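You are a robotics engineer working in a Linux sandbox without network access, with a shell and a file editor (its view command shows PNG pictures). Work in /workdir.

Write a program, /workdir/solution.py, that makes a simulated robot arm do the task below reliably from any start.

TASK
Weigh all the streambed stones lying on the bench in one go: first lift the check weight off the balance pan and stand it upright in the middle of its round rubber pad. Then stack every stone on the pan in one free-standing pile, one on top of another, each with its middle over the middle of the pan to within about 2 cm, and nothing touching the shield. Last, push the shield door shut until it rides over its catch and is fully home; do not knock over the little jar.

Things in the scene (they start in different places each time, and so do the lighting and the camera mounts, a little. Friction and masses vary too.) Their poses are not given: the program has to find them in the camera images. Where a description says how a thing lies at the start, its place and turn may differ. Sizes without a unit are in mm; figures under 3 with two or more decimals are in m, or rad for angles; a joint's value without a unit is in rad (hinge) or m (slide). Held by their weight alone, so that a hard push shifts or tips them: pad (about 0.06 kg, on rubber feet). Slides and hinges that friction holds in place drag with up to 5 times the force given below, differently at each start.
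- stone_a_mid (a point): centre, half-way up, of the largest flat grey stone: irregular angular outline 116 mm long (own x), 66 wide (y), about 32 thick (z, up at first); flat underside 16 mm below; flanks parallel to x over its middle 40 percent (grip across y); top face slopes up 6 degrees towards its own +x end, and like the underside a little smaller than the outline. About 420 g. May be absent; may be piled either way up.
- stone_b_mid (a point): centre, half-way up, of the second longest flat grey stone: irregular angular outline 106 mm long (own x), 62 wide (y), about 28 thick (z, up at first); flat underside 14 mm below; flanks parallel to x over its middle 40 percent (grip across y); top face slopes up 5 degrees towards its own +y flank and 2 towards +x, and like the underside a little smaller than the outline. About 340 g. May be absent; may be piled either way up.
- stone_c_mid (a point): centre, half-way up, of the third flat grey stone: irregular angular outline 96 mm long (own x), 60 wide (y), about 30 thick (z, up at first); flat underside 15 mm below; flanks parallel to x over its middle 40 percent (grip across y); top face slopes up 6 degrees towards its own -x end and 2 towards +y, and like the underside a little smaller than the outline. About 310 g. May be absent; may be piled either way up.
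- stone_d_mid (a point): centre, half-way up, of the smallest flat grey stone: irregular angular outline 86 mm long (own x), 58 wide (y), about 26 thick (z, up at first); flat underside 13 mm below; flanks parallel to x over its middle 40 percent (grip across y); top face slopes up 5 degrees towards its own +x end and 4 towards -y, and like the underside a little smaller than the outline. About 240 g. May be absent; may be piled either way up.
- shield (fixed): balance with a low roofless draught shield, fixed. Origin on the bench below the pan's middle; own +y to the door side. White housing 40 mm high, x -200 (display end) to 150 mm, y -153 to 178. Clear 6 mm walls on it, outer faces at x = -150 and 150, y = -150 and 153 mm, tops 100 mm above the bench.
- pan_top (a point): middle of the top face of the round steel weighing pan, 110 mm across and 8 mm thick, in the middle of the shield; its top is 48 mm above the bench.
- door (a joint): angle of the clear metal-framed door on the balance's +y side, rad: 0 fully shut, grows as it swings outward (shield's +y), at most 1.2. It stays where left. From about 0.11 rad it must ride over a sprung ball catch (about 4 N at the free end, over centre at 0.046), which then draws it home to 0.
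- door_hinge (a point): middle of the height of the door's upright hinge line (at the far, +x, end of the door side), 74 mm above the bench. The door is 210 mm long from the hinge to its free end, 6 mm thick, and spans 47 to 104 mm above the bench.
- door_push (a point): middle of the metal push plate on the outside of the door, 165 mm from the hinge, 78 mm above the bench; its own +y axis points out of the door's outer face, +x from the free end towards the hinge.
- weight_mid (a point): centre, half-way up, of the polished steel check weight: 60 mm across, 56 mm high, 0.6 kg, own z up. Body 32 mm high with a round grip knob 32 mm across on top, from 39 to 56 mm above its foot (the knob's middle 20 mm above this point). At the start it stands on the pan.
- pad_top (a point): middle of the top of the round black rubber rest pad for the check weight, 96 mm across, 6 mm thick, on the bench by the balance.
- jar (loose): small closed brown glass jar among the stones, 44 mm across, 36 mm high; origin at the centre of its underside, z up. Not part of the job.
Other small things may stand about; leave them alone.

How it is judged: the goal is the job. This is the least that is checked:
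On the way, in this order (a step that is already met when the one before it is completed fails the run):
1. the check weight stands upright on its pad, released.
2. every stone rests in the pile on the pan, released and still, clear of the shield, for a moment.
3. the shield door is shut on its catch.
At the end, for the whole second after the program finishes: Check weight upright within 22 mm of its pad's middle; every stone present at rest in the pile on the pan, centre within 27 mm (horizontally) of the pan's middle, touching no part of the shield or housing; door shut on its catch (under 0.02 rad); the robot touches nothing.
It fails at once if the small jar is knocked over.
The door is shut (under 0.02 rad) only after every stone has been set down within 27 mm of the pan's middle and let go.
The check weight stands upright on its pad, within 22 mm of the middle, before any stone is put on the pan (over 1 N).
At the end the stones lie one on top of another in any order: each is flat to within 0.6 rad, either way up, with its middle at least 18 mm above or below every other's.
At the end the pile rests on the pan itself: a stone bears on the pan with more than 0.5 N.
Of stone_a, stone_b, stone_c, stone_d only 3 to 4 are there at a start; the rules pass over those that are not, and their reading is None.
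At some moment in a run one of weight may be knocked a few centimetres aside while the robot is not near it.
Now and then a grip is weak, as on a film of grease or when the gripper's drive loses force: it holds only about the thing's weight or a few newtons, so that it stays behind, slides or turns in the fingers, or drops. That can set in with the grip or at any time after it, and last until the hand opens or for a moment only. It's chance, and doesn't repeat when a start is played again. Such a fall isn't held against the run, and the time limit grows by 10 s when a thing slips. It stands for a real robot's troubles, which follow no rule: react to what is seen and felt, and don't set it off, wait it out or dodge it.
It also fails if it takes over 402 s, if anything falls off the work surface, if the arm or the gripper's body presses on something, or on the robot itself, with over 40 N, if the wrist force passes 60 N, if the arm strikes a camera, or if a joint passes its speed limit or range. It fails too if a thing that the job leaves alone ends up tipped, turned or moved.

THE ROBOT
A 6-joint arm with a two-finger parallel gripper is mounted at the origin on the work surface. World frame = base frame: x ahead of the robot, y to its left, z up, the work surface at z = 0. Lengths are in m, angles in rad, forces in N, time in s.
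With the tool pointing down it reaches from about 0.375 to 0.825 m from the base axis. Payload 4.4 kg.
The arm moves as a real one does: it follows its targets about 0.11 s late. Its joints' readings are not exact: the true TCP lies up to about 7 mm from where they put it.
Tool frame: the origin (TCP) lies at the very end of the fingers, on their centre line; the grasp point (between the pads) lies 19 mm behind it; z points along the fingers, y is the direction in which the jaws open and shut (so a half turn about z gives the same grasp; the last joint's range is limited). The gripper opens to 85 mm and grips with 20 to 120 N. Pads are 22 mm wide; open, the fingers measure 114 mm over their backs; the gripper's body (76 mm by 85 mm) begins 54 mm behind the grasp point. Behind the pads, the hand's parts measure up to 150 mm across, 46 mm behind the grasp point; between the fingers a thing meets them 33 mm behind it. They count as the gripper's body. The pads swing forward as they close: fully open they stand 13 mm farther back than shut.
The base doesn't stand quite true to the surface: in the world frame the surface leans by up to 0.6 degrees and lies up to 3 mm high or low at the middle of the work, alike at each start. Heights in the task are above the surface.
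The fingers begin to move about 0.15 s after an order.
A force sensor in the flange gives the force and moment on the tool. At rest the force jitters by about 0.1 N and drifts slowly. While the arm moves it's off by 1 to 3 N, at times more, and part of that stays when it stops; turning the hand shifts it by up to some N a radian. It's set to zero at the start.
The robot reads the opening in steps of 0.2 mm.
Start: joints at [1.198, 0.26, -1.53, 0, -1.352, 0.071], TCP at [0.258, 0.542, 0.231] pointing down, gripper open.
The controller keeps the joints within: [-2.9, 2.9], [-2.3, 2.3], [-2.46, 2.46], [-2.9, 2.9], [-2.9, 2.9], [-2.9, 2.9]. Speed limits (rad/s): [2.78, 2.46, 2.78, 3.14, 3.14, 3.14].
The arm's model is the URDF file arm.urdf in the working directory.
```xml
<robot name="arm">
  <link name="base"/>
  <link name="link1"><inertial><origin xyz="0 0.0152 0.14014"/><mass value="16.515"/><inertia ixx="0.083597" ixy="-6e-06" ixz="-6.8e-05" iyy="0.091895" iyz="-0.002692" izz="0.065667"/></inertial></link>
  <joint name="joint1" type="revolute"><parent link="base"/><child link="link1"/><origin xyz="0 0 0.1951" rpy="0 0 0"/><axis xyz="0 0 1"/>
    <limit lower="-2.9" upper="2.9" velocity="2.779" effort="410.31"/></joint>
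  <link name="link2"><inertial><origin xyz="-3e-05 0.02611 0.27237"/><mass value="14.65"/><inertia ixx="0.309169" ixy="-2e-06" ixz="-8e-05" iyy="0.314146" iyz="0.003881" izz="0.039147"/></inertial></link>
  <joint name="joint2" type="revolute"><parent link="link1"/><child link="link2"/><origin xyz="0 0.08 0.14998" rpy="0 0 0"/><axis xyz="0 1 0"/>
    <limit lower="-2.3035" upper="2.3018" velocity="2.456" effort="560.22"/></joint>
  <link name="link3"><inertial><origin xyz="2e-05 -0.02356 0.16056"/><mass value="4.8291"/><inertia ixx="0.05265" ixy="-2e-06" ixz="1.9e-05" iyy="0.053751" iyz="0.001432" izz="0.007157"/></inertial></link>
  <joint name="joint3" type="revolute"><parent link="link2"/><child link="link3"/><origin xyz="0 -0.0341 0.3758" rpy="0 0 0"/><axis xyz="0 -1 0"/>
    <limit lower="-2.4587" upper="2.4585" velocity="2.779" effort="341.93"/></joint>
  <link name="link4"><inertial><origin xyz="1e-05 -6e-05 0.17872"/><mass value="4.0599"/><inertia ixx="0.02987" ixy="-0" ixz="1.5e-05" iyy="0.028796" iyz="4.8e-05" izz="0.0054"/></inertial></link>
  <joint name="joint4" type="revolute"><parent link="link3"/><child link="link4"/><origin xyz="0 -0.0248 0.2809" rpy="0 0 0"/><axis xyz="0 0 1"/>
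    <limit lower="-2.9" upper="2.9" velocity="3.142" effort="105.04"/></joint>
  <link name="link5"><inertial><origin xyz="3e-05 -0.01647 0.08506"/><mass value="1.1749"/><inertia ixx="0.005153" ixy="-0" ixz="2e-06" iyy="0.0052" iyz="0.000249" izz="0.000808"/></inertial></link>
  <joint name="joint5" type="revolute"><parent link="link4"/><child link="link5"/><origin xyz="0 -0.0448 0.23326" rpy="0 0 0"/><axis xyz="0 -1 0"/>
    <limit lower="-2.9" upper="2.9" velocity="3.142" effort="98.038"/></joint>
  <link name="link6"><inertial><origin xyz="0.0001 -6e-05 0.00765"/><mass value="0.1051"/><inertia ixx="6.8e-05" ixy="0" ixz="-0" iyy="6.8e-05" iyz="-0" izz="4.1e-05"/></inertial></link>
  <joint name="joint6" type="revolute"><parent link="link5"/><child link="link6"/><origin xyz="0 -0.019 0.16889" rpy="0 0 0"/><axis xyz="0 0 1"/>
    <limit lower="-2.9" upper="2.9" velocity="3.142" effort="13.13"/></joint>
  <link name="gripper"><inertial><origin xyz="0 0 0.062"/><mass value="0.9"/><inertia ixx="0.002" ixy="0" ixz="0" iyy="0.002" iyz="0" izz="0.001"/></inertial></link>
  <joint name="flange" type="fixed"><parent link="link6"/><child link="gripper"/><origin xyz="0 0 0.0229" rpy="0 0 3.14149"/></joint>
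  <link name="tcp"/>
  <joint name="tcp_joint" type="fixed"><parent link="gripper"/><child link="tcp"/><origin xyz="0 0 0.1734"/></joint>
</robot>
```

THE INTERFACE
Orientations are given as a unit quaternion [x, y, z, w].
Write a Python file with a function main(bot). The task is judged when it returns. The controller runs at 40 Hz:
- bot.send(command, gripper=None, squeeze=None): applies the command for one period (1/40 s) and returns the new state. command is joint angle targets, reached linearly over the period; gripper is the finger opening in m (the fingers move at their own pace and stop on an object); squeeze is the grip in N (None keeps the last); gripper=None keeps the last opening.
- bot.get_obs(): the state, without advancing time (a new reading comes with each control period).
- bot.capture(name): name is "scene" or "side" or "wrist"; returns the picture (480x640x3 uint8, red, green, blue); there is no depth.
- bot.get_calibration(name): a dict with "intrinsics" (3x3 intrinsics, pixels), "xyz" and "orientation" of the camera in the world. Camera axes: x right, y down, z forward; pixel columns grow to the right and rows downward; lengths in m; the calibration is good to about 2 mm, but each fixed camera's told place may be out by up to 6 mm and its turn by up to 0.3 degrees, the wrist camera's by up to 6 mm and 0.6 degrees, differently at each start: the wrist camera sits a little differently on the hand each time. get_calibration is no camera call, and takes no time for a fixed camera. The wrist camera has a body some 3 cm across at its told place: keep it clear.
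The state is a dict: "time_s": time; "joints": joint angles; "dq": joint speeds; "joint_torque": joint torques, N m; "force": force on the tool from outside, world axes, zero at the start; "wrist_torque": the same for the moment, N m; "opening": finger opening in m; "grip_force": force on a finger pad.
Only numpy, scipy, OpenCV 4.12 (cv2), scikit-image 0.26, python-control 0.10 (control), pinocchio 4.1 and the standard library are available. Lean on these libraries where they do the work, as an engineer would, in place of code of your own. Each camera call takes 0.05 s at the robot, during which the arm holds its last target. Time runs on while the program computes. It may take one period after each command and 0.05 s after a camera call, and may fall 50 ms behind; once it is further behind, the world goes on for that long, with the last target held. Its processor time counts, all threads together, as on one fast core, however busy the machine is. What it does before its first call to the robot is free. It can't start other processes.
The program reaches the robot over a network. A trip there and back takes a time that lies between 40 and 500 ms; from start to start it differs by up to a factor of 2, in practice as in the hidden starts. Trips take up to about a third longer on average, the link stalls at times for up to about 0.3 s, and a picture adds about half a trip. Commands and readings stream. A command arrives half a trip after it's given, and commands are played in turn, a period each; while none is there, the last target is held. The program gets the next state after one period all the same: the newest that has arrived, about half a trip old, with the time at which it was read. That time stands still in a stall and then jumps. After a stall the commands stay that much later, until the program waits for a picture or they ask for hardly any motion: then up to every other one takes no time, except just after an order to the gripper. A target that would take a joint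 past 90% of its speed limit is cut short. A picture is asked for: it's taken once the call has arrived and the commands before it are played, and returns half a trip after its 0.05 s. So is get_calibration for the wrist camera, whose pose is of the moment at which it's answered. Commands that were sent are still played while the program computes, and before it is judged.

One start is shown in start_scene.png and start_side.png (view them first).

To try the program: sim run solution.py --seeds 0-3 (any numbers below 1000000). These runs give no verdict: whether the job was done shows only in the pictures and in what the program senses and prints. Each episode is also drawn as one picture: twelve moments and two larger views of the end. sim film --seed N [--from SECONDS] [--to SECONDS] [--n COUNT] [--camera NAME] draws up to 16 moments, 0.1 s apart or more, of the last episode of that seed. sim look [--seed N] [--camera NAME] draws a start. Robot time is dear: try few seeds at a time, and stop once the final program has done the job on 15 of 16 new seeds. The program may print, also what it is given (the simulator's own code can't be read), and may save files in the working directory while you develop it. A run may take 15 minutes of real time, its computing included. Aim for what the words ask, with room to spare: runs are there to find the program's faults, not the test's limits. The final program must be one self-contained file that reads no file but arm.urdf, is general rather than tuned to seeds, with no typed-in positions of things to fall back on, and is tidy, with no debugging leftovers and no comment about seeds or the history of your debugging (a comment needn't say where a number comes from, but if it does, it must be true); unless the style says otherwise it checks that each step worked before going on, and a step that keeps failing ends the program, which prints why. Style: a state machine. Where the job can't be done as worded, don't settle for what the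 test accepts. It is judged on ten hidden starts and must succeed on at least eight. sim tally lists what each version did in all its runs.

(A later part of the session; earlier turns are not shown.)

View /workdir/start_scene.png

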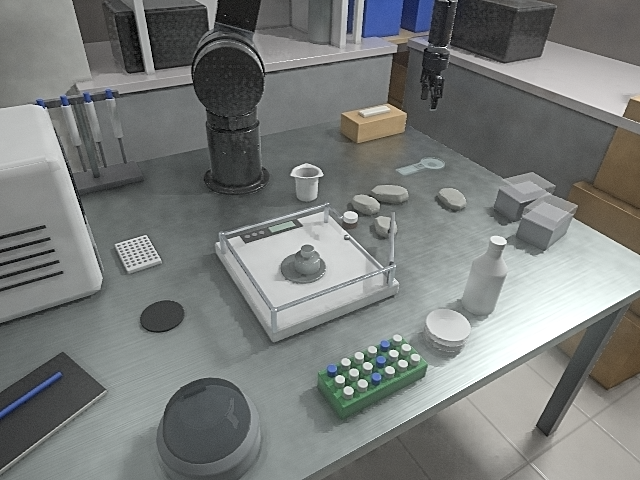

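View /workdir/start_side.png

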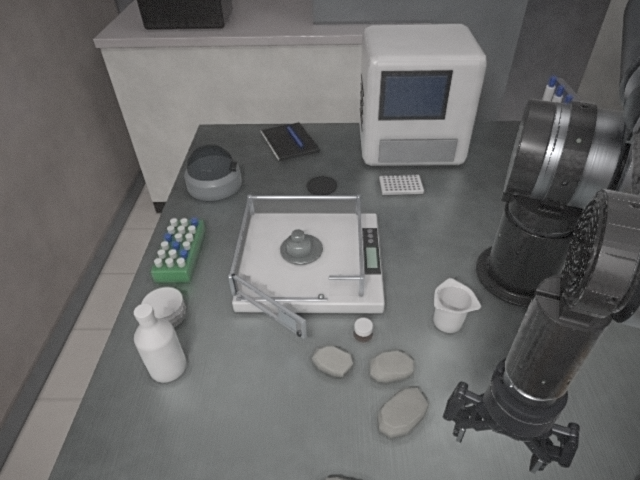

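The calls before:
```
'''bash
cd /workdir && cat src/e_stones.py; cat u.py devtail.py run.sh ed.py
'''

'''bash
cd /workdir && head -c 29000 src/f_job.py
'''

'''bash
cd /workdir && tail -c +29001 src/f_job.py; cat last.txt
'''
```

```text
# ---------------------------------------------------------------- the stones

class Shape:
    """A stone's form. Its frame has the origin in the middle of the face it lies on."""

    def __init__(self, name, thickness, rise, outline, upturned=False):
        self.name, self.thickness, self.upturned = name, thickness * MM, upturned
        mirror = np.array([1, -1 if upturned else 1])
        self.outline = np.array(outline) * MM * mirror
        self.length, self.width = np.ptp(self.outline, axis=0)
        rise = np.tan(np.radians(rise)) * mirror
        self.top_normal = np.r_[-rise, 1] / np.linalg.norm(np.r_[rise, 1])
        levels = ((0.9, 0.0), (1.0, 0.4), (1.0, 0.65), (0.85, 1.0))
        self.corners = np.vstack([np.c_[scale * self.outline, share * (self.thickness + scale * self.outline @ rise)]
                                  for scale, share in levels])
        self.rim = np.vstack([np.linspace(a, b, 7)[1:-1] for a, b in zip(self.corners[20:30], np.roll(self.corners[20:30], -1, 0))])
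        sides = np.roll(self.corners[20:30], -1, 0) - self.corners[20:30]
        self.rim_tangents = np.repeat(sides / np.linalg.norm(sides, axis=1, keepdims=True), 5, 0)


# Name, thickness, rise of the top along x and y in degrees, and the outline as measured in wrist pictures.
STONES = (
    ("a", 32, (6, 0), ((52, 18), (23, 32.5), (-23, 32.5), (-46.5, 25), (-58.5, -14),
                       (-40, -27.5), (-21.5, -32.5), (23, -32.5), (42.5, -25.5), (58.5, -4.5))),
    ("b", 28, (2, 5), ((-38, -28.5), (-20, -31), (21, -31), (37, -26.5), (53, -6.5),
                       (43.5, 21.5), (21, 31), (-20.5, 31), (-40.5, 22), (-53, -8.5))),
    ("c", 30, (-6, 2), ((39, 18.5), (19.5, 30), (-18, 30), (-39.5, 21), (-48, -7.5),
                        (-36.5, -24), (-19, -30), (19.5, -30), (39, -24.5), (48, -3))),
    ("d", 26, (5, -4), ((40, 18.5), (17, 28.5), (-19, 28.5), (-36, 21.5), (-43, -10),
                        (-30.5, -28), (-18, -28.5), (17.5, -28.5), (31, -20.5), (43, -5))),
)
SHAPES = [Shape(*stone, upturned) for upturned in (False, True) for stone in STONES]


class Stone:
    def __init__(self, shape, where, misfit=0.0):
        self.shape, self.pose, self.misfit = shape, where, misfit

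    def top(self):
        """Middle and normal of the upper face."""
        return place(self.pose, self.shape.thickness * UP), turn_of(self.pose) @ self.shape.top_normal


class Backdrop:
    """The colours that a stone is seen against in one picture: bench or bare steel, and white housing."""

    def __init__(self, shot, balance):
        self.shot = shot
        corners = [(x, y, z) for x in HOUSING[:2] for y in HOUSING[2:] for z in (0, HOUSING_TOP)]
        outline = cv2.convexHull(shot.project(place(balance, corners)).clip(-4000, 4000).astype(np.int32))
        self.on_housing = cv2.fillConvexPoly(np.zeros(shot.light.shape, np.uint8), outline, 1) > 0
        usable = shot.image.max(2) < 248
        usable &= shot.shows(grid(*map(np.arange, shot.light.shape[::-1])), 0)
        bench = usable & ~self.on_housing & (shot.light > 3.5)
        self.bench = np.median(shot.tint[bench][::7], 0) if bench.sum() > 2000 else np.median(shot.tint, (0, 1))
        # Tint and brightness, scaled so that a unit of either is about equally telling.
        self.colour = np.dstack([np.where(usable[..., None], shot.tint - self.bench, 0) / 0.01, shot.light / 0.15]).astype(np.float32)
        white = self.colour[usable & self.on_housing][::7]
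        self.housing = np.median(white[white[:, 2] >= np.median(white[:, 2])], 0) if len(white) > 50 else None

    def likeness(self, colour):
        """A map that is 1 where the picture has this stone colour and 0 on the backdrop."""
        like = self.colour[..., :2] @ (colour[:2] / (colour[:2] @ colour[:2] + 1e-6))
        if self.housing is not None:
            apart = colour - self.housing
            against_white = (self.colour - self.housing) @ (apart / (apart @ apart))
            like = np.where(self.on_housing, np.minimum(like, against_white), like)
        return like.astype(np.float32)

    def spots(self, z):
        """Middles of patches as wide as a stone that are warmer in tint than steel and not white."""
        step, shot = 2 * MM, self.shot
        below = shot.onto_plane([320, 150], z)
        world = below[:2] + grid(*[np.arange(-0.36, 0.36, step)] * 2)
        pixels = shot.project(np.dstack([world, np.full(world.shape[:2], z)]))
        colour = shot.sample(cv2.GaussianBlur(self.colour, (0, 0), 1.5), pixels)
        contrast = np.linalg.norm(colour[..., :2], axis=-1) * (colour[..., 0] > 0) * shot.shows(pixels)
        if self.housing is not None:
            white = (shot.sample(self.on_housing.astype(np.uint8), pixels) > 0) & (colour[..., 2] > self.housing[2] - 1.8)
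            contrast[white] = 0
        found = []
        for threshold in (0.9, 1.5, 2.5, 4.0):
            mask = cv2.morphologyEx((contrast > threshold).astype(np.uint8), cv2.MORPH_CLOSE, np.ones((3, 3)))
            depth = cv2.GaussianBlur(cv2.distanceTransform(mask, cv2.DIST_L2, 5), (0, 0), 3) * step
            peaks = (depth == cv2.dilate(depth, np.ones((25, 25)))) & (depth > 14 * MM) & (depth < 36 * MM)
            found += [np.r_[xy, z] for xy in world[peaks]]
        return found

    def rim(self, middle):
        """Pixels on the outline of the patch of stone colour around a point."""
        shot = self.shot
        core = shot.project(middle + np.vstack([ring(r * MM, 0, 16) for r in (4, 8, 12)]))
        if not shot.shows(core).all():
            return np.empty((0, 2))
        like = self.likeness(np.median(shot.sample(self.colour, core), 0))
        radii = np.arange(8, 88, 0.25) * MM
        pixels = shot.project(middle + ring(1, 0, 64)[:, None] * radii[:, None])
        inside = np.clip(shot.sample(like, pixels), 0, 1) - 0.5
        ends = np.cumsum(np.where(inside > 0, inside, 2.5 * inside), 1)
        ends = np.where(np.maximum.accumulate(np.maximum.accumulate(ends, 1) - ends, 1) > 20, -np.inf, ends).argmax(1)
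        rim = pixels[np.arange(len(ends)), ends]
        return rim[shot.shows(rim, 6) & (ends > 20) & (ends < len(radii) - 12)]


def beyond_hull(corners, pixels):
    """How far pixels lie outside the convex hull of some corners; negative inside."""
    hull = corners[cv2.convexHull(corners.astype(np.float32), returnPoints=False)[:, 0]]
    sides = np.roll(hull, -1, 0) - hull
    normals = sides[:, ::-1] * [1, -1] / np.linalg.norm(sides, axis=1, keepdims=True)
    return (pixels @ normals.T - np.sum(hull * normals, 1)).max(-1)


def fit_stone(backdrops, middle, shapes, floor, may_lean=False):
    """The stone, of these shapes, whose silhouette best matches the patch at a point; None if none does."""
    for _ in range(2):
        rims = [(b.shot, rim) for b in backdrops if len(rim := b.rim(middle)) > 32]
        if not rims:
            return None
        rims.sort(key=lambda r: 60 * gap(r[0].camera[:3, 3], middle) - len(r[1]))
        rims = rims[:2 if may_lean else 1]
        fullest = rims[0]
        flat = fullest[0].onto_plane(fullest[1], middle[2])[:, :2]
        moments = cv2.moments(((flat - middle[:2]) / MM).astype(np.float32))
        if moments["m00"] < 2000:
            return None
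        middle = middle + MM * np.array([moments["m10"], moments["m01"], 0]) / moments["m00"]
    axis = 0.5 * np.arctan2(2 * moments["mu11"], moments["mu20"] - moments["mu02"])
    spread = np.r_[0.02, 0.02, [8 * MM, 0.3, 0.1, 0.1] if may_lean else [3 * MM, 0.3]]
    scales = [np.linalg.norm(middle - shot.camera[:3, 3]) / shot.focal / MM for shot, _ in rims]
    fits = []
    for shape in shapes:
        for yaw in (axis, axis + np.pi):
            start = pose(np.r_[middle[:2], floor], yaw)

            def posed(x):
                return start + np.r_[x * spread, np.zeros(6 - len(x))]

            def misfit(x):
                corners = place(posed(x), shape.corners)
                gaps = np.concatenate([(beyond_hull(shot.project(corners), rim) - 0.3) * scale
                                       for (shot, rim), scale in zip(rims, scales)])
                return np.r_[np.sign(gaps) * np.sqrt(np.log1p((gaps / 1.5) ** 2)), x]

            fit = least_squares(misfit, np.zeros(len(spread)), method="lm", max_nfev=60, ftol=1e-3, diff_step=None)
            fits.append(Stone(shape, posed(fit.x), 2 * fit.cost / len(fit.fun) * (1.3 if shape.upturned else 1)))
    fits.sort(key=lambda stone: stone.misfit)
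    fits[0].dbg = [(f.shape.name, round(float(f.misfit), 2)) for f in fits[:3]], [len(r) for _, r in rims]
    return fits[0]


def find_stones(shots, balance, shapes, inside_shield=False):
    """Every stone that lies on the bench, or else on the housing, in these wrist pictures."""
    if not shapes:
        return []
    backdrops = [Backdrop(shot, balance) for shot in shots]
    floor = balance[2] + (HOUSING_TOP if inside_shield else 0)
    tried, stones = [], []
    for spot in (s for backdrop in backdrops for s in backdrop.spots(floor + 18 * MM)):
        if in_box(own_frame(balance, spot), HOUSING) != inside_shield:
            continue
        if not within_reach(spot):
            continue
        if any(gap(spot, other) < 12 * MM for other in tried) or any(gap(spot, s.pose) < 45 * MM for s in stones):
            continue
        tried.append(spot)
        stone = fit_stone(backdrops, spot, shapes, floor, may_lean=inside_shield)
        if stone:print('   cand',stone.pose.round(3),stone.dbg)
        if stone and stone.misfit < (1.0 if inside_shield else 0.6) and all(gap(stone.pose, s.pose) > 45 * MM for s in stones):
            stones.append(stone)
    return stones


def find_on_pile(shots, stone, turn_range):
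    """A stone near where it should lie on top of the pile, by the edges of its outline; None if not there."""
    def best_of(centre, reach, step, turns):
        shifts = level_grid(reach, step) @ rot_tilt(centre[4:]).T
        best = (None, -1.0)
        for turn in turns:
            turned = centre + [0, 0, 0, turn, 0, 0]
            support = edge_support(shots, shifts[:, None] + place(turned, stone.shape.rim),
                                   stone.shape.rim_tangents @ turn_of(turned).T)
            if support.max() > best[1]:
                best = (turned + np.r_[shifts[support.argmax()], 0, 0, 0], support.max())
        return best

    where, _ = best_of(stone.pose, 28 * MM, 2 * MM, np.arange(-turn_range, turn_range + 0.01, 0.05))
    where, support = best_of(where, 1.5 * MM, 0.5 * MM, np.arange(-0.04, 0.041, 0.02))
    print('   top', stone.shape.name, where - stone.pose, support)
    return Stone(stone.shape, where) if support > 0.4 else None
import cv2,numpy as np,pickle
np.set_printoptions(precision=4,suppress=True,linewidth=160)
D=[pickle.load(open(f'data/s{i}.pkl','rb')) for i in range(6)]
def mont(ims,n,f):
    ims=[cv2.cvtColor(i,cv2.COLOR_GRAY2RGB) if i.ndim==2 else i for i in ims]
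    while len(ims)%n: ims.append(ims[0]*0)
    cv2.imwrite(f,np.vstack([np.hstack(ims[i:i+n]) for i in range(0,len(ims),n)])[...,::-1])
from scipy.spatial.transform import Rotation as Rot
def proj(v,P,C=None):
    C=v['C'] if C is None else C
    X=(P-C[:3,3])@C[:3,:3]; return X[...,:2]/X[...,2:]*v['K'][0,0]+v['K'][:2,2]
def back(v,uv,z,C=None):
    C=v['C'] if C is None else C
    uv=np.asarray(uv,float);r=np.concatenate([(uv-v['K'][:2,2])/v['K'][0,0],np.ones(uv.shape[:-1]+(1,))],-1)@C[:3,:3].T
    return C[:3,3]+r*((z-C[2,3])/r[...,2:])
def ortho(v,c,yaw,z,half,res,C=None,im=None):
    g=np.arange(-half,half,res);X,Y=np.meshgrid(g,-g)
    P=np.stack([c[0]+X*np.cos(yaw)-Y*np.sin(yaw),c[1]+X*np.sin(yaw)+Y*np.cos(yaw),X*0+z],-1)
    uv=proj(v,P,C).astype(np.float32);return cv2.remap(v['im'] if im is None else im,uv[...,0],uv[...,1],cv2.INTER_CUBIC)
def chroma(im,s=1.2):
    l=np.log(cv2.GaussianBlur(im.astype(np.float32),(0,0),s)+2);return np.stack([(l[...,0]-l[...,2])/2**.5,(l[...,0]+l[...,2]-2*l[...,1])/6**.5],-1)
def blobs(v):
    c=chroma(v['im']);g=cv2.GaussianBlur(v['im'].mean(2),(0,0),2);c=c-np.median(c[:300].reshape(-1,2),0);n=np.linalg.norm(c,axis=2)
    m=((n>.025)&(c[...,0]>0.01)&(g>25)).astype(np.uint8);m=cv2.morphologyEx(m,cv2.MORPH_OPEN,np.ones((5,5)))
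    out=[]
    for k in cv2.findContours(m,cv2.RETR_EXTERNAL,cv2.CHAIN_APPROX_NONE)[0]:
        k=k[:,0].astype(np.float32)
        if len(k)<100 or k.min()<2 or k[:,0].max()>637 or k[:,1].max()>330:continue
        P=back(v,k,.016)[:,:2].astype(np.float32);M=cv2.moments(P*1000);
        if not 3300<M['m00']<7500:continue
        cc=np.array([M['m10'],M['m01']])/M['m00']/1000;a=.5*np.arctan2(2*M['mu11'],M['mu20']-M['mu02']);L=np.ptp(P@[np.cos(a),np.sin(a)])
        out.append(dict(c=cc,a=a,L=L,k=k,off=np.linalg.norm(cc-v['C'][:2,3])))
    return out
Cc=[pickle.load(open(f'data/c{i}.pkl','rb')) for i in range(4)]
def R(s):
    r=pickle.load(open(f'data/run{s}.pkl','rb'))
    for v in r['shots']:
        if v['im'].ndim<3:v['im']=cv2.imdecode(v['im'],1)
    return r
def show(s,t0,t1,step=4):
    ns={};exec(open('src/a_base.py').read()+open('src/b_arm.py').read(),ns)
    L=[l for l in R(s)['log'] if t0<=l['time_s']<=t1]
    for l in L[::step]:print(f"{l['time_s']:.2f}",(ns['forward'](l['qc'])[:3,3]*1e3).round(1),((ns['forward'](l['joints'])[:3,3]-ns['forward'](l['qc'])[:3,3])*1e3).round(1),l['force'].round(1),l['wrist_torque'].round(2),round(l['opening']*1e3,1),round(l['grip_force'],1))


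_main = main
def main(bot):
    import pickle, traceback, sys
    np.set_printoptions(precision=4, suppress=True, linewidth=160)
    log, shots = [], []
    class Spy:
        def __getattr__(s, n): return getattr(bot, n)
        def send(s, q, **k):
            o = bot.send(q, **k); log.append(dict(o, qc=np.array(q), **{'c_' + a: b for a, b in k.items()})); return o
    init = Shot.__init__
    def spy(s, *a):
        init(s, *a); shots.append(dict(im=s.image, K=a[1], C=a[2], q=s.joints, t=log[-1]['time_s'] if log else 0, shot=s))
    Shot.__init__ = spy
    job = Job(Spy())
    try: job.run()
    except Exception as e:
        if type(e).__module__ == 'builtins': traceback.print_exc(file=sys.stdout)
        else: raise
    finally:
        for s in shots: s['C'] = s.pop('shot').camera; s['im'] = cv2.imencode('.png', s['im'], [cv2.IMWRITE_PNG_COMPRESSION, 3])[1]
        key = int(shots[0]['C'][0, 3] * 1e5); print('KEY', key)
        pickle.dump(dict(log=log, shots=shots, b=job.balance, pad=job.pad, pile=[(s.shape.name, s.pose) for s in job.pile]), open(f'data/r{key}.pkl', 'wb'))
sh build.sh; python lint.py || exit; sim run dev.py --seeds $1 > last.txt; cat last.txt >> all.txt
python - <<'P'
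import re,os
s=None
for l in open('last.txt'):
    m=re.match(r'seed (\d+):',l)
    if m:s=m[1]
    m=re.search(r'KEY (\d+)',l)
    if m and os.path.exists(f'data/r{m[1]}.pkl'):os.rename(f'data/r{m[1]}.pkl',f'data/run{s}.pkl')
P
cut -c1-170 last.txt | grep -v -E "^ *(balance|pad 0|pad 1|refit|   watch|   grip|KEY)|s  choose|drawn"
def rep(f,*pairs):
    s=open(f).read()
    for a,b in zip(pairs[::2],pairs[1::2]):
        assert s.count(a)==1,(f,a,s.count(a));s=s.replace(a,b)
    open(f,'w').write(s)
def between(f,a,b,new):
    s=open(f).read();i=s.index(a);j=s.index(b,i) if b else len(s);open(f,'w').write(s[:i]+new+s[j:])
```

```text
# ---------------------------------------------------------------- planning

def trace(corners, top):
    """Obstacle points (x, y, height of the top) along a line of corners."""
    corners = np.asarray(corners)[:, :2]
    points = np.vstack([np.linspace(a, b, 2 + int(gap(a, b) / (3 * MM))) for a, b in zip(corners, corners[1:])])
    return np.c_[points, np.full(len(points), top)]


def box_gap(points, half_x, y_from, y_to):
    """Least distance from points to the box |x| < half_x, y_from < |y| < y_to; negative inside."""
    dx, dy = np.abs(points[:, 0]) - half_x, np.maximum(y_from - np.abs(points[:, 1]), np.abs(points[:, 1]) - y_to)
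    return np.min(np.hypot(np.maximum(dx, 0), np.maximum(dy, 0)) + np.minimum(np.maximum(dx, dy), 0), initial=1.0)


def hand_clearance(hand, opening, obstacles):
    """Level room around the hand on its way straight down to this pose."""
    own = own_frame(pose(hand[:3], hand[3]), obstacles)
    back = opening / 2 + 14.5 * MM
    parts = ((0, 12 * MM, opening / 2, back),  # pads
             (45 * MM, 20 * MM, opening / 2, back + 9 * MM),  # finger links
             (56 * MM, 20 * MM, -1, 65 * MM + 0.12 * opening),  # knuckles
             (68 * MM, 38 * MM, -1, 43 * MM))  # body
    camera = box_gap(own[own[:, 2] > 115 * MM] - [71 * MM, 19 * MM, 0], 22 * MM, -1, 22 * MM)
    return min(camera, *(box_gap(own[own[:, 2] > behind], *box) for behind, *box in parts))


def plan_grasp(stone, obstacles):
    """Room left, hand pose and opening of the best grip across the stone's flanks."""
    options = []
    for spare in (20 * MM, 15 * MM, 11 * MM):
        opening = min(stone.shape.width + spare, OPEN)
        for shift in (0, 5 * MM, -5 * MM, 10 * MM, -10 * MM):
            middle = place(stone.pose, [shift, 0, stone.shape.thickness / 2])
            hand = pose(np.r_[middle[:2], stone.pose[2] - tip_setback(opening)], stone.pose[3])
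            room = hand_clearance(hand, opening, obstacles)
            options.append((min(room, spare / 2) - 0.1 * abs(shift), room, hand, opening))
    return max(options, key=lambda option: option[0])[1:]


# ---------------------------------------------------------------- the job

TIME_LIMIT = 395.0
SAFE_HEIGHT = 0.21  # for the empty hand, over everything on the bench near the job
SQUEEZE = 30.0
PILE_TOLERANCE = 12 * MM
SURE_FIT = 0.3  # a silhouette misfit that only a stone reaches
CLOSE, WIDE = 0.27, 0.42  # camera distances


class Job:
    """The state machine. A state returns the next state, or raises StepFailed to go to its fallback."""

    def __init__(self, bot):
        self.arm = Arm(bot)
        self.start_bearing = bearing(self.arm.pose)
        self.balance = self.pad = self.near_pad = self.door = self.jar = None
        self.weight_near = self.weight_picture = None
        self.stones, self.pile, self.stone = None, [], None
        self.in_hand = self.origin = None
        self.touches, self.not_stones = [], []
        self.stone_count = 3
        self.placing = self.mishap_at = None
        self.any_dropped = False

    def run(self):
        fallback = {
            self.spot: self.spot,
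            self.measure_balance: self.spot,
            self.measure_pad: self.measure_pad,
            self.pick_weight: self.pick_weight,
            self.set_weight: self.pick_weight,
            self.check_weight: self.pick_weight,
            self.survey: self.recover,
            self.choose: self.survey,
            self.pick_stone: self.recover,
            self.set_stone: self.recover,
            self.set_aside: self.recover,
            self.check_pile: self.recover,
            self.lift_top_stone: self.recover,
            self.recover: self.recover,
            self.make_room: self.make_room,
            self.shut_door: self.shut_door,
            self.check_door: self.shut_door,
            self.finish: self.finish,
        }
        failures = Counter()
        state = self.spot
        while state:
            name = state.__name__
            if self.arm.time > TIME_LIMIT:
                print(f"stopped before {name}: out of time")
                return
            print(f"{self.arm.time:5.1f} s  {name}")
            try:
                state = state()
            except StepFailed as why:
                print(f"{self.arm.time:5.1f} s  {name} failed: {why}")
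                self.mishap_at = self.arm.pose[:3] if self.arm.lost_at is None else self.arm.lost_at
                self.let_go()
                failures[name] += 1
                if failures[name] > 3:
                    print(f"stopped: {name} keeps failing: {why}")
                    return
                state = fallback[state]
        print(f"{self.arm.time:5.1f} s  done: {len(self.pile)} stones piled, weight on its pad, door shut")

    # -- helpers

    def let_go(self):
        """After a failure: free the fingers and go straight up."""
        arm = self.arm
        if arm.state["opening"] > 20 * MM and arm.lost_at is None:
            arm.fingers(min(arm.state["opening"] + 12 * MM, OPEN))
        arm.held_width = arm.lost_at = None
        if arm.pose[2] < SAFE_HEIGHT:
            arm.move(at_height(arm.pose, SAFE_HEIGHT), speed=0.1, max_push=np.inf)

    def level(self, point):
        """Height of the bench near a point as the arm feels it, and how far that may be out."""
        if not self.touches:
            return 0.0, 11 * MM
        nearest = min(self.touches, key=lambda touch: gap(touch, point))
        return nearest[2], min(3 * MM + 0.015 * gap(nearest, point), 11 * MM)

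    def feel(self, height, above=0.0, below=0.0):
        """Feel for a surface this far over the bench; return how much higher than expected it was."""
        level, doubt = self.level(self.arm.pose)
        z = self.arm.feel_down(level + height, doubt + above, doubt + below + 2 * MM)
        print('   felt', None if z is None else round((z - level - height) / MM, 1), 'level', round(level / MM, 1), self.arm.force.round(1))
        if z is None:
            raise StepFailed("the hand felt nothing where it should have touched")
        return z - level - height

    def note_level(self, excess):
        self.touches.insert(0, np.r_[self.arm.pose[:2], self.level(self.arm.pose)[0] + excess])

    def shield(self, with_door=True):
        """Obstacle points of the balance."""
        x0, x1, y0, y1 = HOUSING
        lines = [([(x0, y0), (x1, y0), (x1, y1), (x0, y1), (x0, y0)], HOUSING_TOP), (WALL_CORNERS * 1.035, WALL_TOP),
                 (WALL_CORNERS * 0.965, WALL_TOP)]
        parts = [place(self.balance, trace(*line)) for line in lines]
        if with_door:
            leaf = np.array([(0, 6), (-212, 10), (-212, -6), (0, -6)]) * MM
            parts.append(place(door_frame(self.balance, self.door), trace(leaf, WALL_TOP)))
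        return np.vstack(parts)

    def obstacles(self, stone, with_door=True):
        parts = [self.shield(with_door), self.jar + ring(JAR_RADIUS, JAR_TOP)]
        for other in self.stones + self.pile:
            if other is not stone:
                outline = np.vstack([other.shape.outline, other.shape.outline[:1]])
                parts.append(place(other.pose, trace(outline, other.shape.thickness)))
        return np.vstack(parts)

    def look(self, point, height, yaw, distance=CLOSE, **aim):
        """A wrist picture of the point at this height over the bench."""
        target = np.r_[point[:2], self.balance[2] + height]
        return self.arm.look_at(target, self.arm.yaw_for(target, yaw, *[] if abs(wrap(yaw - bearing(point))) < 2.5 else [yaw + np.pi]),
                                distance, SAFE_HEIGHT, **aim)

    def look_at_door(self):
        shots = [self.look(place(self.balance, [0.02, y, 0]), WALL_TOP, self.balance[3] + np.pi / 2, 0.37) for y in (0.15, 0.25)]
        self.seen_balance = refit_balance(shots[:1], self.balance)
        self.door = read_door([(shot, self.seen_balance) for shot in shots])

    def look_at_pad(self):
        """Measure the pad from right above; a knock to the weight can drag it a long way."""
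        for _ in range(3):
            shot = self.look(self.pad, PAD_TOP, self.weight_yaw(self.pad + 0.05 * UP), 0.35, overhead=True)
            pad = find_pad(shot, self.pad, self.balance[2])
            centred = pad is not None and gap(pad, self.pad) < 25 * MM
            if pad is None:
                pad = find_pad(self.arm.fixed_shot("scene"), self.pad, 0.0)
            if pad is not None:
                self.pad = pad
            if centred:
                return shot
        raise StepFailed("the pad's rim is not plain in the pictures")

    def weight_undisturbed(self):
        """Does the scene camera still show the weight as it was when last checked from close by?"""
        shot = self.arm.fixed_shot("scene")
        middle = shot.project(self.pad + 25 * MM * UP)
        now, before = (cv2.getRectSubPix(s.light, (size, size), middle) for s, size in ((shot, 51), (self.weight_picture, 49)))
        match = cv2.matchTemplate(now, before, cv2.TM_CCOEFF_NORMED).max()
        print('   watch', match)
        return match > 0.88

    def weight_yaw(self, point, lean=UP):
        """Hand yaw with room beside the shield and, if the weight leans, with the jaws set to right it."""
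        obstacles = self.shield()
        yaws = bearing(point) + np.arange(-2.2, 2.21, 0.1)

        def merit(yaw):
            room = hand_clearance(pose(point, yaw), 60 * MM, obstacles)
            maybe_room = hand_clearance(pose(point, yaw), OPEN, self.near_pad)
            return min(room, 0.025) + 0.5 * min(maybe_room, 0.04) - 0.1 * abs(lean @ heading(yaw)) - 0.002 * abs(yaw - bearing(point))

        return max(yaws, key=merit)

    def locate_weight(self):
        """Two fresh close views of the weight, searched for more widely if it is not where it was."""
        for near, distance, radius in ((self.weight_near, CLOSE, 0.06), (self.weight_near, WIDE, 0.13),
                                       (self.balance, WIDE, 0.13), (self.pad, WIDE, 0.13)):
            height = weight_resting_at(near[:2], self.balance, self.pad)[0][2] + 45 * MM
            shot = self.look(near, height, self.weight_yaw(np.r_[near[:2], height]), distance, overhead=True)
            found = find_weight([shot], near, radius, self.balance, self.pad)
            if found:
                foot, axis = found
                shot = self.look(foot, foot[2] + 45 * MM, self.weight_yaw(foot + 40 * MM * UP, axis), 0.25, overhead=True)
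                again = find_weight([shot], foot, 0.025, self.balance, self.pad)
                if again and gap(again[0], foot) < 6 * MM:
                    self.weight_near = again[0]
                    return again
        raise StepFailed("the check weight is nowhere to be seen standing upright")

    def push_door(self, angle):
        """Swing the door to an angle with the closed fingers on its push plate."""
        def finger_at(door_angle, off=0.0):
            frame = door_frame(self.seen_balance, door_angle)
            tip = place(frame, [-165 * MM, 16 * MM + off, 0])
            return pose(np.r_[tip[:2], self.level(tip)[0] + 70 * MM], frame[3] - np.pi / 2)

        arm = self.arm
        arm.tick(gripper=0.0, squeeze=60.0)
        arm.travel(finger_at(self.door, 18 * MM), SAFE_HEIGHT)
        arm.settle()
        for step in np.linspace(self.door, angle, 2 + int(abs(self.door - angle) / 0.25))[1:]:
            arm.move(finger_at(step), speed=0.035, max_push=25)
        return finger_at

    # -- states

    def spot(self):
        shots = [self.arm.fixed_shot(name) for name in ("scene", "side")]
        self.balance = spot_balance(shots)
        self.pad = spot_pad(shots[0], self.balance)
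        self.near_pad = pale_things(shots[0], self.pad, self.balance)
        self.weight_near = self.balance[:3]
        return self.measure_balance

    def measure_balance(self):
        yaw = bearing(self.balance)
        views = ((2.0, WIDE), (2.0, CLOSE), (0.0, CLOSE), (-2.0, CLOSE), (-1.6, WIDE))
        shots = [self.look(self.balance, PAN_TOP, yaw + turn, distance) for turn, distance in views]
        self.arm.mount, self.balance[:2] = calibrate_mount(shots, self.arm.mount, self.balance)
        self.balance = refit_balance([shots[0], shots[-1]], self.balance)
        self.look_at_door()
        return self.measure_pad

    def measure_pad(self):
        spotted = self.pad
        self.look_at_pad()
        self.near_pad += self.pad - spotted
        return self.pick_weight

    def pick_weight(self):
        arm = self.arm
        foot, axis = self.locate_weight()
        knob = foot + KNOB_TOP * axis
        arm.tick(gripper=0.0, squeeze=SQUEEZE)
        arm.move(pose(np.r_[knob[:2], knob[2] + 0.03], arm.pose[3]), speed=0.12, max_push=12)
        arm.fingers(0.0)
        excess = self.feel(knob[2], above=3 * MM)
        top = arm.pose[2]
        arm.back_off(UP)
        if axis[2] > 0.999:
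            self.note_level(excess)
        arm.fingers(60 * MM)
        arm.move(pose(np.r_[(knob - 8 * MM * axis)[:2], top - 14.5 * MM], arm.pose[3]), speed=0.035, max_push=10)
        arm.settle(1.2 * MM)
        arm.grip(2 * KNOB_RADIUS, SQUEEZE)
        self.in_hand = KNOB_TOP - (top - arm.position[2])
        return self.set_weight

    def set_weight(self):
        arm = self.arm
        crosses = in_box(own_frame(self.balance, arm.pose[:3]), HOUSING, WEIGHT_RADIUS) or gap(arm.pose, self.pad) > 0.12
        height = self.level(arm.pose)[0] + self.in_hand + (WALL_TOP + 18 * MM if crosses else 30 * MM)
        above_pad = np.r_[self.pad[:2], height]
        try:
            arm.travel(pose(above_pad, self.weight_yaw(self.pad + (PAD_TOP + self.in_hand) * UP)), height)
            self.weight_near = self.pad
            self.feel(PAD_TOP + self.in_hand, above=12 * MM)
        except Dropped:
            self.weight_near = arm.lost_at
            raise
        arm.fingers(60 * MM)
        arm.move(at_height(arm.pose, arm.pose[2] + 0.04), speed=0.08)
        return self.check_weight

    def check_weight(self):
        self.look_at_pad()
        picture = self.arm.fixed_shot("scene")
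        found = find_weight([self.look_at_pad()], self.pad, 0.08, self.balance, self.pad)
        if not found:
            raise StepFailed("the weight does not stand on the pad")
        self.weight_near = found[0]
        print(f"         the weight stands {gap(found[0], self.pad) / MM:.0f} mm from the pad's middle")
        if gap(found[0], self.pad) > 10 * MM:
            raise StepFailed("the weight is off the middle of the pad")
        self.weight_picture = picture
        return self.survey if self.stones is None else self.choose

    def remaining_shapes(self):
        piled = {stone.shape.name for stone in self.pile}
        return [s for s in SHAPES if s.name not in piled and (self.any_dropped or not s.upturned)]

    def survey(self):
        """Sweep the bench on the door side for stones and the jar."""
        in_shield = [s for s in self.stones or [] if in_box(own_frame(self.balance, s.pose[:3]), HOUSING)]
        bearings = np.linspace(bearing(place(self.balance, [0, 0.22, 0])), self.start_bearing - 0.1, 5)
        shots = [self.look(0.55 * heading(b), 0.0, b + np.pi / 2, 0.47) for b in bearings]
        found = find_stones(shots, self.balance, self.remaining_shapes())
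        self.stones = in_shield + [s for s in found if all(gap(s.pose, other) > 0.03 for other in self.not_stones)]
        jar = find_jar(shots, self.balance[2])
        self.jar = self.jar if jar is None else jar
        print(f"         stones still to pile: {', '.join(s.shape.name for s in self.stones) or 'none'}")
        if self.jar is None:
            raise StepFailed("the jar is not to be seen")
        sure = {s.shape.name for s in self.pile + self.stones if s.misfit < SURE_FIT}
        self.stone_count = max(self.stone_count, len(sure))
        if not self.stones and len(self.pile) < self.stone_count:
            raise StepFailed(f"only {len(self.pile)} of {self.stone_count} stones are to be found")
        return self.choose

    def choose(self):
        """Take the largest stone that the hand has room for."""
        if not self.weight_undisturbed():
            return self.check_weight
        if not self.stones:
            return self.shut_door if self.door > 0.015 else self.finish
        self.stones.sort(key=lambda stone: -stone.shape.length)
        rooms = [plan_grasp(stone, self.obstacles(stone))[0] for stone in self.stones]
        print('   rooms', np.round(np.array(rooms) / MM, 1), [round(plan_grasp(s, self.obstacles(s, False))[0] / MM, 1) for s in self.stones], self.door)
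        for stone, room in zip(self.stones, rooms):
            self.stone = stone
            if room > 4 * MM:
                return self.pick_stone
            if self.door > 0.25 and plan_grasp(stone, self.obstacles(stone, with_door=False))[0] > room + MM:
                return self.make_room
        self.stone = self.stones[int(np.argmax(rooms))]
        return self.pick_stone

    def make_room(self):
        """Swing the door in, but short of its catch, as it stands in the way of the hand."""
        self.look_at_door()
        finger_at = self.push_door(0.17)
        self.arm.move(finger_at(0.17, 10 * MM), speed=0.04)
        self.look_at_door()
        if self.door > 0.25:
            raise StepFailed("the door did not swing in")
        return self.choose

    def pick_stone(self):
        arm, stone = self.arm, self.stone
        in_shield = in_box(own_frame(self.balance, stone.pose[:3]), HOUSING)
        floor = HOUSING_TOP if in_shield else 0.0
        # Of the two ways round, take the one with the camera away from the balance if the stone is near it.
        yaws = [stone.pose[3], stone.pose[3] + np.pi]
        outward = max(yaws, key=lambda yaw: heading(yaw) @ (stone.pose[:3] - self.balance[:3]))
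        if gap(stone.pose, self.balance) < 0.33 and arm.yaw_for(stone.pose, outward) is not None:
            yaws = [outward]
        yaw = arm.yaw_for(stone.pose, *yaws)
        shot = self.look(stone.pose, floor + 18 * MM, yaw, CLOSE + 0.06 * in_shield)
        middle = np.r_[stone.pose[:2], self.balance[2] + floor + 18 * MM]
        seen = fit_stone([Backdrop(shot, self.balance)], middle, self.remaining_shapes(), self.balance[2] + floor, in_shield)
        if seen: print('   close', seen.pose.round(4), seen.dbg, (seen.pose - stone.pose).round(3))
        if seen is None or seen.misfit > (1.0 if in_shield else 0.6):
            if stone.misfit > SURE_FIT and not self.any_dropped:
                self.not_stones.append(stone.pose)
            raise StepFailed("what lies there does not look like a stone from close by")
        stone.shape, stone.pose = seen.shape, pose(np.r_[seen.pose[:2], self.balance[2] + floor], seen.pose[3])
        room, hand, opening = plan_grasp(stone, self.obstacles(stone))
        print('   room', room, opening)
        if room < MM:
            raise StepFailed("there is no room for the fingers beside the stone")
        hand[3] = yaw + wrap(2 * (hand[3] - yaw)) / 2
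        arm.tick(gripper=opening)
        arm.move(at_height(hand, arm.pose[2]))
        felt = self.level(hand)[0] + floor
        if in_shield or self.level(hand)[1] > 6 * MM:
            excess = self.feel(floor - tip_setback(opening), above=10 * MM * in_shield)
            arm.back_off(UP)
            if excess > 12 * MM:
                raise StepFailed("a finger came down on something beside the stone")
            felt += excess
            if not in_shield:
                self.note_level(excess)
        else:
            arm.move(at_height(hand, felt + 36 * MM), speed=0.1, max_push=10)
            arm.settle()
        return self.close_on_stone(at_height(hand, felt), np.r_[stone.pose[:2], felt])

    def close_on_stone(self, hand, base):
        """Grip the chosen stone, whose underside's middle is at base, with the fingertips just above that face."""
        arm, stone = self.arm, self.stone
        arm.move(at_height(hand, hand[2] + 4.5 * MM - tip_setback(stone.shape.width)), speed=0.025, max_push=10)
        arm.settle(1.2 * MM)
        arm.grip(stone.shape.width, SQUEEZE)
        # The jaws centre and square the stone; along them it stays where it was.
        self.origin = np.r_[arm.position, hand[3:]]
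        self.in_hand = own_frame(self.origin, base) * [1, 0, 1], np.pi * round((stone.pose[3] - hand[3]) / np.pi)
        print('   grip', arm.held_width, self.in_hand)
        return self.set_stone

    def lift_top_stone(self):
        """Take hold again of a top stone that has come to lie off centre."""
        arm = self.arm
        self.stone = stone = self.pile.pop()
        self.stones.append(stone)
        self.placing = stone
        hand = stone.pose + np.r_[0, 0, self.level(stone.pose)[0] - self.balance[2], 0, 0, 0]
        hand[3] = arm.yaw_for(hand, hand[3], hand[3] + np.pi)
        arm.tick(gripper=OPEN)
        arm.travel(at_height(hand, hand[2] + 0.04), SAFE_HEIGHT)
        arm.settle()
        return self.close_on_stone(hand, hand[:3])

    def plan_place(self):
        """Poses of stone and hand on the pile, turned so that the stone's slope undoes the slope below it."""
        shape, (offset, turn) = self.stone.shape, self.in_hand
        top, normal = self.pile[-1].top() if self.pile else (place(self.balance, PAN_TOP * UP), UP)
        base = np.r_[(self.balance[:3] - normal * shape.thickness / 2)[:2], 0]
        base[2] = normal @ (top - base) / normal[2]
        yaws = bearing(base) - 0.05 + np.arange(-2.6, 2.61, 0.05)

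        def cost(yaw):
            slope = np.linalg.norm(tilt_of(Stone(shape, pose(base, yaw + turn, tilt_of(normal))).top()[1]))
            return slope * (len(self.pile) < len(STONES) - 1) + 0.005 * abs(yaw - self.arm.pose[3])

        hand = pose(base, min(yaws, key=cost), tilt_of(normal))
        where = hand + [0, 0, 0, turn, 0, 0]
        hand[:3] = place(hand, -offset)
        return where, hand

    def set_stone(self):
        arm = self.arm
        where, hand = self.plan_place()
        self.placing = Stone(self.stone.shape, where)
        above_bench = hand[2] - self.balance[2]
        height = self.level(hand)[0] + max(WALL_TOP + 20 * MM, above_bench + 38 * MM)
        arm.travel(at_height(hand, height), height)
        if not self.pile and not self.weight_undisturbed():
            return self.set_aside
        self.feel(above_bench, above=12 * MM, below=3 * MM)
        arm.fingers(min(arm.held_width + 18 * MM, OPEN))
        arm.move(at_height(arm.pose, arm.pose[2] + 0.045), speed=0.06)
        return self.check_pile

    def set_aside(self):
        """Put the held stone back where it came from, because the weight has to be seen to first."""
        arm, self.placing = self.arm, None
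        arm.travel(at_height(self.origin, arm.pose[2]), arm.pose[2])
        self.feel(self.origin[2] - self.level(self.origin)[0], above=12 * MM, below=3 * MM)
        self.let_go()
        return self.check_weight

    def top_offset(self):
        top = self.pile[-1]
        return gap(place(top.pose, top.shape.thickness / 2 * UP), self.balance)

    def check_pile(self):
        top = self.placing.top()[0]
        shot = self.look(top, top[2] - self.balance[2], self.arm.pose[3], 0.3)
        stone = find_on_pile([shot], self.placing, 0.4)
        if stone is None or self.loose_in_shield([shot], SHAPES):
            raise StepFailed("the stone does not lie on the pile")
        self.stones.remove(self.stone)
        self.pile.append(stone)
        self.placing = None
        print(f"         stone {stone.shape.name} lies {self.top_offset() / MM:.0f} mm from the pan's middle")
        if self.top_offset() > PILE_TOLERANCE:
            return self.lift_top_stone
        return self.choose if self.stones or len(self.pile) == len(STONES) else self.survey

    def loose_in_shield(self, shots, shapes, pan_bare=False):
        found = find_stones(shots, self.balance, shapes, inside_shield=True)
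        return [stone for stone in found if pan_bare or gap(stone.pose, self.balance) > 50 * MM]

    def count_pile(self, expected):
        """Feel with the closed fingers how many of these stones lie one on another on the pan."""
        arm = self.arm
        arm.tick(gripper=0.0)
        arm.travel(pose(np.r_[self.balance[:2], SAFE_HEIGHT], bearing(self.balance)), SAFE_HEIGHT)
        for count in range(len(expected), 0, -1):
            z = self.level(arm.pose)[0] + expected[count - 1].top()[0][2] - self.balance[2]
            if arm.feel_down(z, 14 * MM, 9 * MM) is not None:
                arm.back_off(UP)
                return count
        return 0

    def recover(self):
        """After a mishap with a stone, find out anew what is piled and what lies loose in the shield."""
        self.any_dropped |= self.placing is not None
        expected = self.pile + [self.placing] * (self.placing is not None)
        at_pile = gap(self.mishap_at, self.balance) < 0.1 and len(expected) > 0
        if at_pile:
            self.pile = expected[:self.count_pile(expected)]
        self.placing = None
        height = self.pile[-1].top()[0][2] - self.balance[2] if self.pile else PAN_TOP
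        shots = [self.look(self.balance, height, bearing(self.balance) + turn, 0.45 - height) for turn in (1.5, -1.5)]
        if at_pile and self.pile:
            top = find_on_pile(shots, self.pile[-1], 0.4) or find_on_pile(shots, self.pile[-1], np.pi)
            if top is None:
                raise StepFailed("the top of the pile is not to be made out")
            self.pile[-1] = top
        self.stones = self.loose_in_shield(shots, self.remaining_shapes(), pan_bare=not self.pile)
        if self.pile and self.top_offset() > PILE_TOLERANCE:
            return self.lift_top_stone
        return self.choose if self.stones or len(self.pile) == len(STONES) else self.survey

    def shut_door(self):
        arm = self.arm
        self.look_at_door()
        finger_at = self.push_door(min(self.door, 0.13))
        arm.settle()
        outward = turn_of(self.balance)[:, 1]
        late = (finger_at(0.02)[:3] @ outward)

        def home(push):
            return push @ outward > (9 if arm.position @ outward < late else 28)

        contact = arm.creep(finger_at(0.05), 6 * MM, home)
        if contact is None:
            contact = arm.creep(finger_at(-0.04), 3 * MM, home)
        print('   door contact', None if contact is None else (contact - finger_at(0)[:3]) @ outward)
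        arm.back_off(outward)
        return self.check_door

    def check_door(self):
        self.look_at_door()
        print(f"         the door stands at {self.door:.3f} rad")
        if self.door > 0.015:
            raise StepFailed("the door is not home")
        return self.finish

    def finish(self):
        if not self.weight_undisturbed():
            return self.check_weight
        self.arm.settle()
        return None


def main(bot):
    Job(bot).run()
```

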